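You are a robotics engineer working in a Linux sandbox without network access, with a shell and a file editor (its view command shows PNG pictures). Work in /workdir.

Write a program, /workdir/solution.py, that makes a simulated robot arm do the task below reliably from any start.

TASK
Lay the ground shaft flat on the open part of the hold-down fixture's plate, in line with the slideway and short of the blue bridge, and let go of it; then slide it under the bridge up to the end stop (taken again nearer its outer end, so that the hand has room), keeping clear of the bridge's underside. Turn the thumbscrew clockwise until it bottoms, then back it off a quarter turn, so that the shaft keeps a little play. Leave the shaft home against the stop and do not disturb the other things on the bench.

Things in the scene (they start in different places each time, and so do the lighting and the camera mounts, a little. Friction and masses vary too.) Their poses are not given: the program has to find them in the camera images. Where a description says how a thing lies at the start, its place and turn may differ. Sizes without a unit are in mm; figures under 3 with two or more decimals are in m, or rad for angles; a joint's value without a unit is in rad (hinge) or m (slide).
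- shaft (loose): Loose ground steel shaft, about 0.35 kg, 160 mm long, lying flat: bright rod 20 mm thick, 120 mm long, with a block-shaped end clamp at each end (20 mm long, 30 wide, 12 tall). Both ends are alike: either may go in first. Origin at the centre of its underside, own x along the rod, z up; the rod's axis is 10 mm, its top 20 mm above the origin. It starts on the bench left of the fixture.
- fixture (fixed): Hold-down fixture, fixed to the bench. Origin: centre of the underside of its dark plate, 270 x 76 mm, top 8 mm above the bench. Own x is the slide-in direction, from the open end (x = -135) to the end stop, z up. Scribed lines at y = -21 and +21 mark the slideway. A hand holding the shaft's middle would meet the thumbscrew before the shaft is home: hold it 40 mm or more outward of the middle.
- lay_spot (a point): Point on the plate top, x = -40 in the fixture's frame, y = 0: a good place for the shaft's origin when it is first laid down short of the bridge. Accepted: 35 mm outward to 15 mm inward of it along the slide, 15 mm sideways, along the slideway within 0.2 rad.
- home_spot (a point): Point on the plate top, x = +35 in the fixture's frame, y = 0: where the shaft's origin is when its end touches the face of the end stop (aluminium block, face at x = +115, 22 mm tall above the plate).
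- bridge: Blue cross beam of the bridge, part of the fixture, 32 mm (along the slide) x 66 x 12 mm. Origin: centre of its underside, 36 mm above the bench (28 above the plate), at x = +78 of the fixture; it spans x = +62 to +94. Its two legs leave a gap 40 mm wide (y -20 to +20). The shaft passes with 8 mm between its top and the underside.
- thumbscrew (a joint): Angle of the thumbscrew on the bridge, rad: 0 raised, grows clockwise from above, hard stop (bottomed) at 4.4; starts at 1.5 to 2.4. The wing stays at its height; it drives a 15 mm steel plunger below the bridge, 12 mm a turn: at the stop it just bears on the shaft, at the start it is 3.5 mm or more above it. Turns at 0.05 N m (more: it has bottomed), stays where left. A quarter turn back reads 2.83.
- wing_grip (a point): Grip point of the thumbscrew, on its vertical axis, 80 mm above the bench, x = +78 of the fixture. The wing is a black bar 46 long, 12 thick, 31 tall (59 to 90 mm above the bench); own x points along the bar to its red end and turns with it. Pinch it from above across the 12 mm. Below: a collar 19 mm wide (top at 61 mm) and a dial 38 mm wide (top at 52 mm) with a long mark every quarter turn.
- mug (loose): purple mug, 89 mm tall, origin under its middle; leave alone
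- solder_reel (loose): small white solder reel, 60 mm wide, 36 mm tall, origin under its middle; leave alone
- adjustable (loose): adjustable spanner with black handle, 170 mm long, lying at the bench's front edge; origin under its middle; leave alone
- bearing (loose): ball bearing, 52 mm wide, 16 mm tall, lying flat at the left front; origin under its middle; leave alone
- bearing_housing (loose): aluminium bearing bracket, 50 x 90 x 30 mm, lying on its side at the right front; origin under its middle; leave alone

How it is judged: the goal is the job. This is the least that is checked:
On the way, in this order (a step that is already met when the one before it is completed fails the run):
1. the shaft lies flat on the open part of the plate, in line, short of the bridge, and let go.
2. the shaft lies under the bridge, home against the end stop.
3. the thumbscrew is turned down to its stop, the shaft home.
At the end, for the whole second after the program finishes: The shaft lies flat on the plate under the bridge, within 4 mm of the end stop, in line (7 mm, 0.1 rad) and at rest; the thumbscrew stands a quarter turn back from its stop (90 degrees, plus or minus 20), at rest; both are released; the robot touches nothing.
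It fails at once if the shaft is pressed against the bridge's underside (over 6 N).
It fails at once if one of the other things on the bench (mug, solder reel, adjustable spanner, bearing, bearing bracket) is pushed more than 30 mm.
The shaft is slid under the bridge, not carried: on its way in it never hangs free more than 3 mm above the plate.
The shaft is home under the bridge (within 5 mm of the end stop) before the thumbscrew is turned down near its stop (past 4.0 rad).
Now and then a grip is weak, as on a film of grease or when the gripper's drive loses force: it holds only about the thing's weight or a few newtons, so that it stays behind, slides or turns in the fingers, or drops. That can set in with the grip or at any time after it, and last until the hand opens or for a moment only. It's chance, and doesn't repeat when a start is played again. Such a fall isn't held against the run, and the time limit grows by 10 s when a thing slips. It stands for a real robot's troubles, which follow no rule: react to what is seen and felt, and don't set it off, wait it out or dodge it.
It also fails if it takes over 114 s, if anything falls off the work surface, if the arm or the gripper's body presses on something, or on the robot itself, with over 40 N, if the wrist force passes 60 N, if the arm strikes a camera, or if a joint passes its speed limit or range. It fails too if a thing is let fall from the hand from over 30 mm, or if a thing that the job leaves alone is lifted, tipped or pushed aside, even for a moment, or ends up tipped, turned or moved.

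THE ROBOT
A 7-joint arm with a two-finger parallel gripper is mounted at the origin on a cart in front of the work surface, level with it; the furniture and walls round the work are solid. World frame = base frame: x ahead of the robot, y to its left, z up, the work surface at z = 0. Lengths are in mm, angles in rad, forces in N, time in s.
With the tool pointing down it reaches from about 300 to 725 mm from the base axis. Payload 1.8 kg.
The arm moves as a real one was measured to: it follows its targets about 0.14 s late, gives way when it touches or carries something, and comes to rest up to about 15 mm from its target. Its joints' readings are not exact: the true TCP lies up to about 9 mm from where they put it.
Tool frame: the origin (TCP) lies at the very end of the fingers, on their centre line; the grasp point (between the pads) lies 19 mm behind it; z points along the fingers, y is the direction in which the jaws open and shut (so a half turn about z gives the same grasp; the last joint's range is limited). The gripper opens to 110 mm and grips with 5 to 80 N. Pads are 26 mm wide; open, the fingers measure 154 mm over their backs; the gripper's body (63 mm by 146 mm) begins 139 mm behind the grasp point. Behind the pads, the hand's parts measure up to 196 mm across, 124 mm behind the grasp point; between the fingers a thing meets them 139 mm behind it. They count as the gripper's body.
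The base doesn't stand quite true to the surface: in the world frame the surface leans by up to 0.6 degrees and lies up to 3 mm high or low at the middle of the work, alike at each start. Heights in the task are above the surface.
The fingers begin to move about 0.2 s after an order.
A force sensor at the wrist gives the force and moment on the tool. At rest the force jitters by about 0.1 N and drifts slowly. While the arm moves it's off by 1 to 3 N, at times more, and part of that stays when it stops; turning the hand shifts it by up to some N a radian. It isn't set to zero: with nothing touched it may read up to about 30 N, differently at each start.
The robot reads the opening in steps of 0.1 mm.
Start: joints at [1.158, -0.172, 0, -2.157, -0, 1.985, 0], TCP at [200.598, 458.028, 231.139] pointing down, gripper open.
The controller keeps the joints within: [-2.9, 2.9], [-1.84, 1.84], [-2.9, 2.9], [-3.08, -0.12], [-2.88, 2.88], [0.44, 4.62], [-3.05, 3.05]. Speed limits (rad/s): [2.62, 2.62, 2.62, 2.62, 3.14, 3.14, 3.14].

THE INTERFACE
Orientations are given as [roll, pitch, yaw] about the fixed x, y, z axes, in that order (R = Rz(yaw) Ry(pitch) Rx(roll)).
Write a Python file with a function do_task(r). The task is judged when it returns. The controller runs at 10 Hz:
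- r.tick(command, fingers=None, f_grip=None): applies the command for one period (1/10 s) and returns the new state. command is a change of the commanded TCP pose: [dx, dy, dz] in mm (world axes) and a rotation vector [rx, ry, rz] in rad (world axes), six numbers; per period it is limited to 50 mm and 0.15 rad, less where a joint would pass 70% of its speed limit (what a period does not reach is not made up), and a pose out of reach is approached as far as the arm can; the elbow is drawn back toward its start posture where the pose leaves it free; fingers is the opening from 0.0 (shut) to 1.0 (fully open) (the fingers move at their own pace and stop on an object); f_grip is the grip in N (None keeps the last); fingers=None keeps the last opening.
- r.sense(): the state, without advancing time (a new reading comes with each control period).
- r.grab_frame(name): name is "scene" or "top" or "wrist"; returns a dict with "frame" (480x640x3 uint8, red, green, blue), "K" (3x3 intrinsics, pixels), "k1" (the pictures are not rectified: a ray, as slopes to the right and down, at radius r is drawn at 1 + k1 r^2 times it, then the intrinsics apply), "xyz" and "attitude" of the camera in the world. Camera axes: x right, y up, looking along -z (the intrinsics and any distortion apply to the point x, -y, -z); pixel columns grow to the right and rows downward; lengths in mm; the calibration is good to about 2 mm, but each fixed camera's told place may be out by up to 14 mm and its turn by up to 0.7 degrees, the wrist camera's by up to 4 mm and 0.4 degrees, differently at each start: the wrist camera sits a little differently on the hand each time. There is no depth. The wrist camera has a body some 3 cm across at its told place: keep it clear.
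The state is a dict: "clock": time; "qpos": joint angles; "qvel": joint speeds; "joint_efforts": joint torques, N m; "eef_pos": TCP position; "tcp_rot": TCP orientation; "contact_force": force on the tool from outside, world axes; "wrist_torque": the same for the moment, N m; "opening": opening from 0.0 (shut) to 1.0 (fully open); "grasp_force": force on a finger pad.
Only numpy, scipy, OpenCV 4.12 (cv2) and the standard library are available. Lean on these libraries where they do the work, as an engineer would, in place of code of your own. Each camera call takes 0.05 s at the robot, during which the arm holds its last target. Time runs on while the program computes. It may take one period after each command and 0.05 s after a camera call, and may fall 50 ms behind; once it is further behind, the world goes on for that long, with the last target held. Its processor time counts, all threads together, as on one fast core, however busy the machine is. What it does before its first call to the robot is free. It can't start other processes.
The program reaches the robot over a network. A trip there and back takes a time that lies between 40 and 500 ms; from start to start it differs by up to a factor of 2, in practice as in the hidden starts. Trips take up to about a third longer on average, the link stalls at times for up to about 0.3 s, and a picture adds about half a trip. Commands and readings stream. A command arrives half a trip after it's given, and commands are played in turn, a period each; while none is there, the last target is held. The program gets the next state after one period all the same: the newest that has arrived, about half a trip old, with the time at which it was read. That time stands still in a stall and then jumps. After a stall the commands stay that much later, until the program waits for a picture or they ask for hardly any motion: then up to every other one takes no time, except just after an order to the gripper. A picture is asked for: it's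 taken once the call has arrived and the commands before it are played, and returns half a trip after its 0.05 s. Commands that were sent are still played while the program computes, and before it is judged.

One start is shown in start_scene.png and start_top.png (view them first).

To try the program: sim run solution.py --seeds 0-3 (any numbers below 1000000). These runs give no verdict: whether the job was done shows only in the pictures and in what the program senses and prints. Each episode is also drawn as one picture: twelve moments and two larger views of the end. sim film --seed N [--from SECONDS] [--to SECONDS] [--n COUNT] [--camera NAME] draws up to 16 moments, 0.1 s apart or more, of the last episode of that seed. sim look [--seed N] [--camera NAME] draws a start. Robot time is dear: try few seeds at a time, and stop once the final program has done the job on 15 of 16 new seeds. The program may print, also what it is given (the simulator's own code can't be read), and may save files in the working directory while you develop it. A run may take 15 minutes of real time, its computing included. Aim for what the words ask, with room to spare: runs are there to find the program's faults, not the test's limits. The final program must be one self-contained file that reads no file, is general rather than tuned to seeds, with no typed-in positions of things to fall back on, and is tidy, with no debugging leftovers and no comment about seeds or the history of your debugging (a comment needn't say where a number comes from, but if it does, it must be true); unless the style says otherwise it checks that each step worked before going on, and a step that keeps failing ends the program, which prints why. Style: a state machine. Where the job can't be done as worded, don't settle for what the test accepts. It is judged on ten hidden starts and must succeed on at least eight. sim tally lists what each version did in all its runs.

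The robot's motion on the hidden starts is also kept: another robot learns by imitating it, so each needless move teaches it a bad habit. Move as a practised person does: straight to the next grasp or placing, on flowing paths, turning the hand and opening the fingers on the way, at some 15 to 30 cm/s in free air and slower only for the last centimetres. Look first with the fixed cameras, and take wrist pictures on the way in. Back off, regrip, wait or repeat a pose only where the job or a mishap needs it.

View /workdir/start_scene.png

View /workdir/start_top.png

```bash
cd /workdir; ls -la; sim --help; sim run --help; sim film --help; sim look --help; nproc; python3 -V
```

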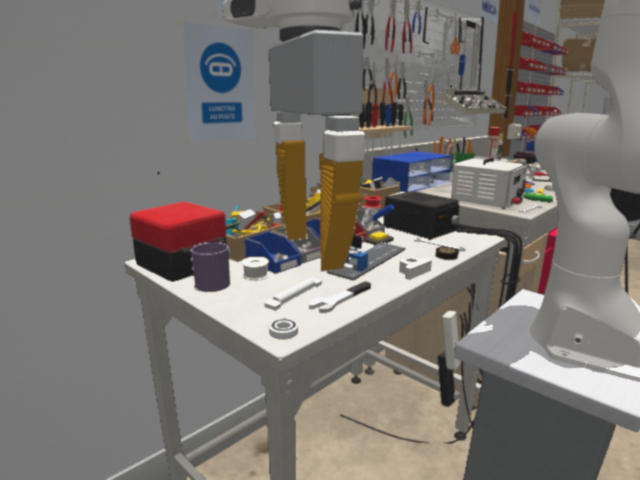

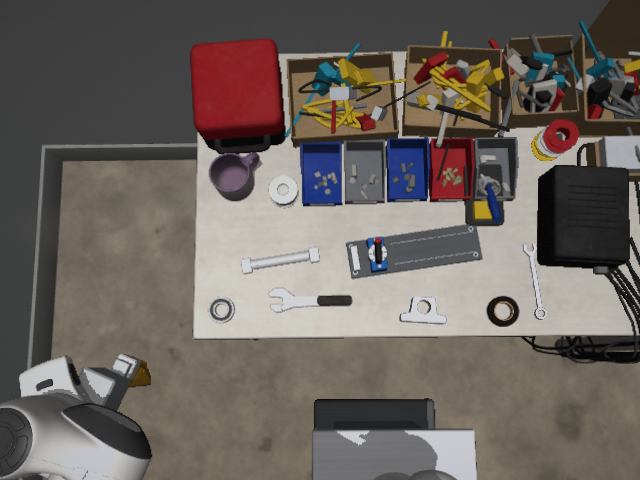

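```text
total 704
drwxr-xr-x  3 agent agent   4096 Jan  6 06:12 .
drwxr-xr-x 23 root  root    4096 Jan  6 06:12 ..
drwxr-xr-x  2 agent agent   4096 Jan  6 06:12 pics
-rw-r--r--  1 agent agent 355824 Jan  1  1970 start_scene.png
-rw-r--r--  1 agent agent 348579 Jan  1  1970 start_top.png
usage: sim [-h] {run,look,film,tally} ...

positional arguments:
  {run,look,film,tally}

options:
  -h, --help            show this help message and exit
usage: sim run [-h] [--seeds SEEDS] [--film] program

positional arguments:
  program

options:
  -h, --help     show this help message and exit
  --seeds SEEDS
  --film
usage: sim film [-h] [--seed SEED] [--from START] [--to STOP] [--n N]
                [--camera CAMERA]

options:
  -h, --help       show this help message and exit
  --seed SEED
  --from START
  --to STOP
  --n N
  --camera CAMERA
usage: sim look [-h] [--seed SEED] [--camera CAMERA]

options:
  -h, --help       show this help message and exit
  --seed SEED
  --camera CAMERA
4
Python 3.13.15
```

```bash
cd /workdir; for s in 0 1 2 3 4 5; do sim look --seed $s --camera top; done; sim look --seed 0 --camera wrist; ls pics; sim tally
```

```text
picture: /workdir/pics/look_1.png
picture: /workdir/pics/look_2.png
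picture: /workdir/pics/look_3.png
picture: /workdir/pics/look_4.png
picture: /workdir/pics/look_5.png
picture: /workdir/pics/look_6.png
picture: /workdir/pics/look_7.png
look_1.png
look_2.png
look_3.png
look_4.png
look_5.png
look_6.png
look_7.png
no runs yet
```

```bash
cd /workdir; python3 -c "
import cv2,numpy as np
im=[cv2.imread(f'pics/look_{i}.png') for i in range(1,7)]
print(im[0].shape)
im=[cv2.resize(i[130:360,170:570],None,fx=2,fy=2,interpolation=cv2.INTER_CUBIC) for i in im]
cv2.imwrite('m.png',np.vstack([np.hstack(im[i:i+2]) for i in (0,2,4)]))"
```

View /workdir/m.png

View /workdir/pics/look_7.png

```text
(480, 640, 3)
```

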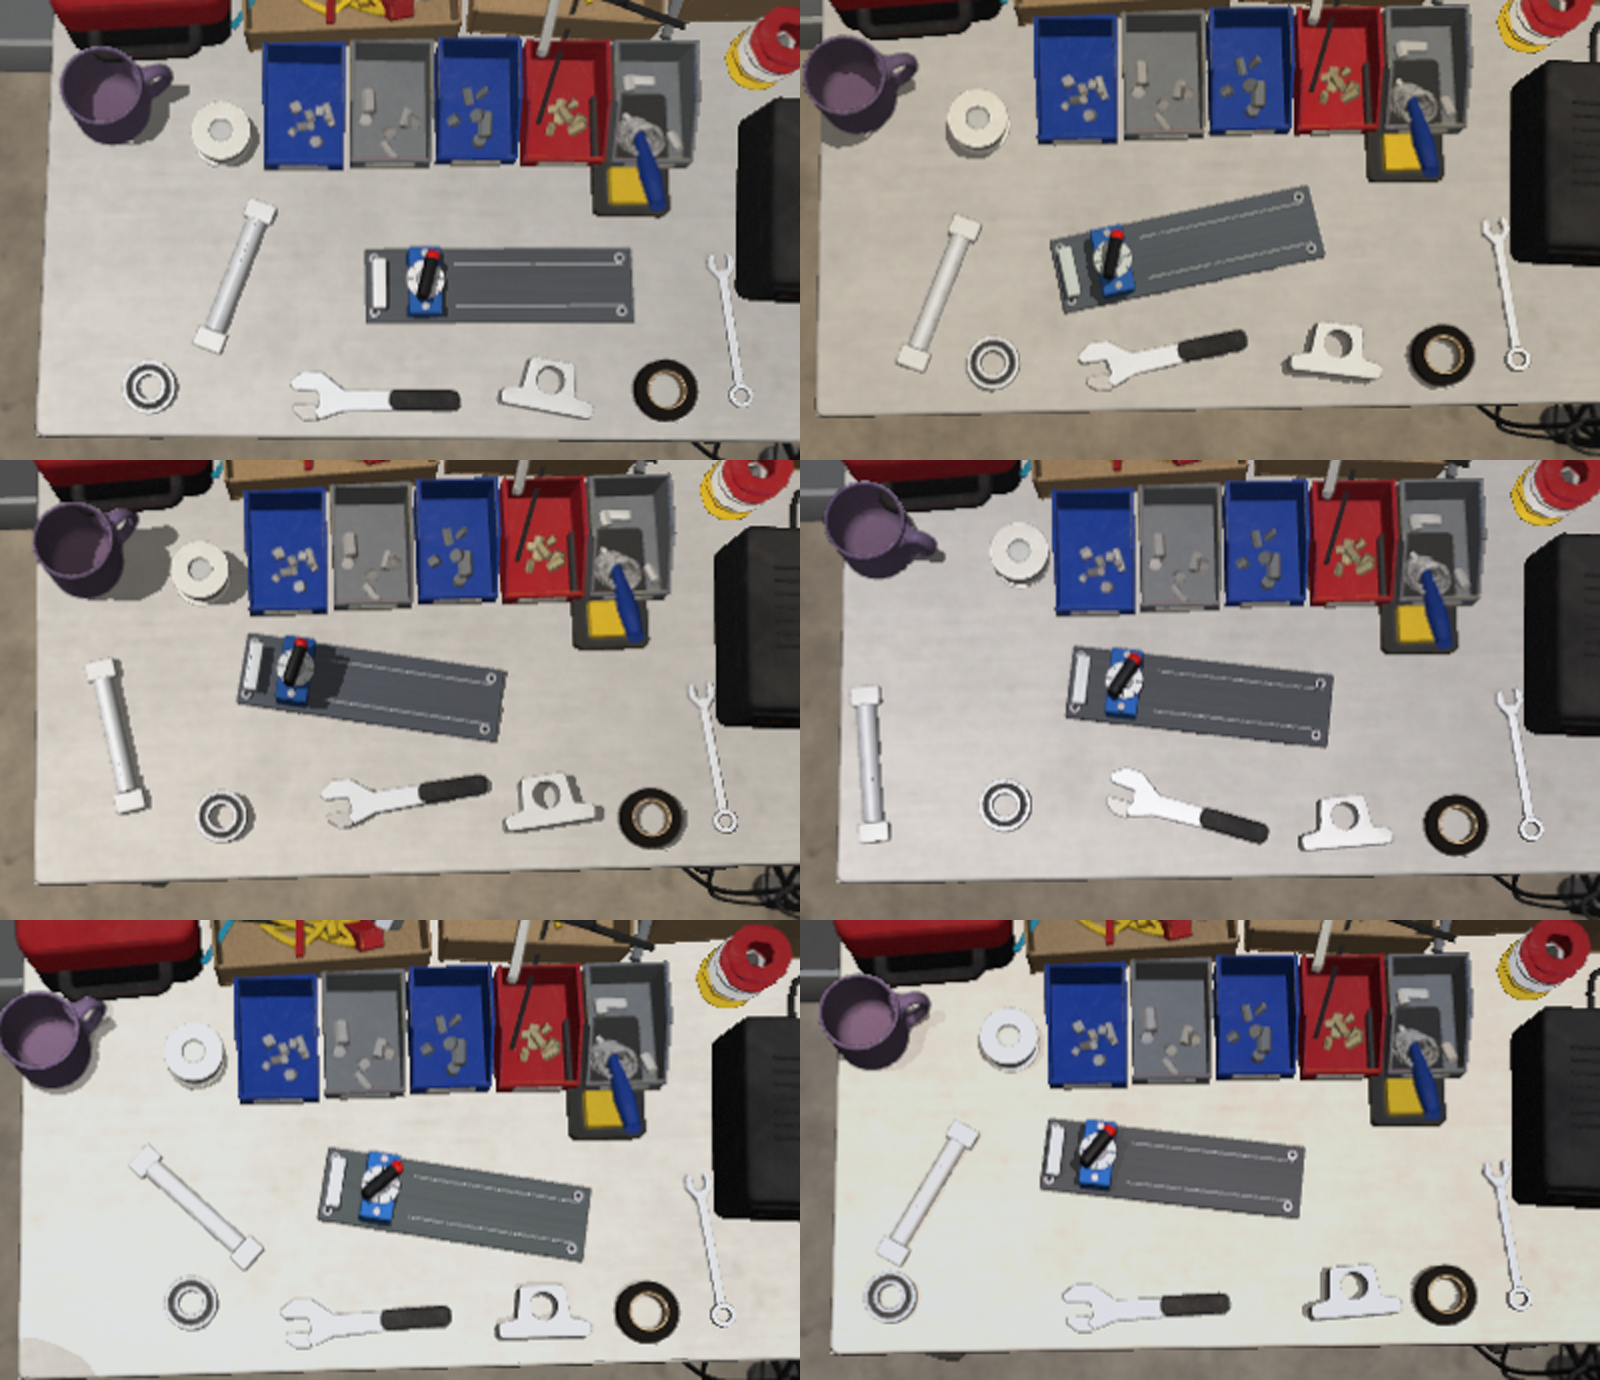

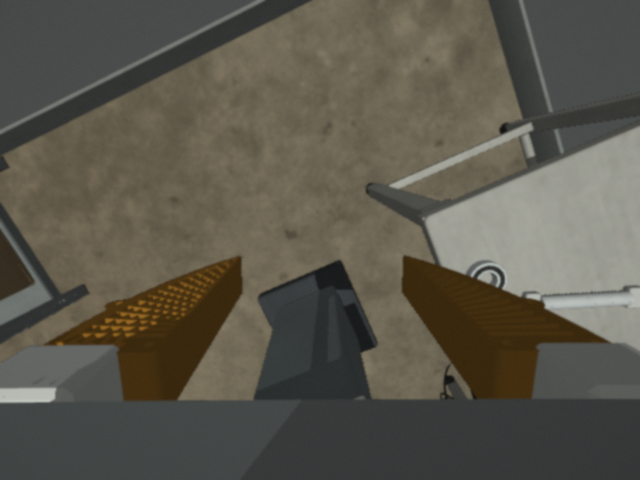

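```bash
cd /workdir; mkdir -p d; cat > probe.py <<'E'
import numpy as np,pickle,time
def do_task(r):
    np.set_printoptions(precision=3,suppress=True)
    s=r.sense(); print(s)
    out={'s':s}
    for n in ('top','scene','wrist'):
        f=r.grab_frame(n); out[n]=f; print(n,{k:v for k,v in f.items() if k!='frame'},r.sense()['clock'])
    print([a for a in dir(r) if not a.startswith('_')])
    pickle.dump(out,open('d/p_%d.pkl'%(time.time()*1000),'wb'))
E
sim run probe.py --seeds 0; ls d pics
```

```text
seed 0: ran (2.06 s)
  peaks (forces smoothed over 0.04 s; joint_speed as a share of its limit): {'wrist_N': 0.04, 'joint_speed': 0.0}
  printed:
    {'clock': 0.0, 'qpos': array([ 1.158, -0.171, -0.001, -2.156, -0.   ,  1.985,  0.   ]), 'qvel': array([-0.004, -0.002, -0.003, -0.   ,  0.002,  0.006,  0.001]), 'joint_efforts': array([  0.225, -27.181,   0.159,  25.078,   0.735,   2.625,  -0.037]), 'eef_pos': array([201.118, 458.024, 230.977]), 'tcp_rot': array([-3.141,  0.   ,  1.157]), 'contact_force': array([ 2.407,  4.575, -7.66 ]), 'wrist_torque': array([ 0.11 , -0.141, -0.051]), 'grasp_force': 0.0, 'opening': 1.0004343891402716}
    top {'K': array([[678.04 ,   0.   , 324.35 ],
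           [  0.   , 678.04 , 242.013],
           [  0.   ,   0.   ,   1.   ]]), 'k1': 0.05206920179633193, 'xyz': array([ 290.068,  131.286, 1371.778]), 'attitude': array([ 0.19 , -0.002, -1.574])} 0.1833
    scene {'K': array([[444.219,   0.   , 318.812],
           [  0.   , 444.219, 245.212],
           [  0.   ,   0.   ,   1.   ]]), 'k1': -0.10855981738363786, 'xyz': array([-126.132,  775.276,  389.553]), 'attitude': array([ 1.24 ,  0.029, -2.412])} 0.45
    wrist {'K': array([[333.437,   0.   , 318.142],
           [  0.   , 333.437, 239.368],
           [  0.   ,   0.   ,   1.   ]]), 'k1': 0.007380014633970325, 'xyz': array([227.237, 519.256, 452.899]), 'attitude': array([-0.206,  0.   , -0.414])} 0.6833
    ['MotionError', 'grab_frame', 'sense', 'tick']
1 run
d:
p_1799216013817.pkl

pics:
look_1.png
look_2.png
look_3.png
look_4.png
look_5.png
look_6.png
look_7.png
```

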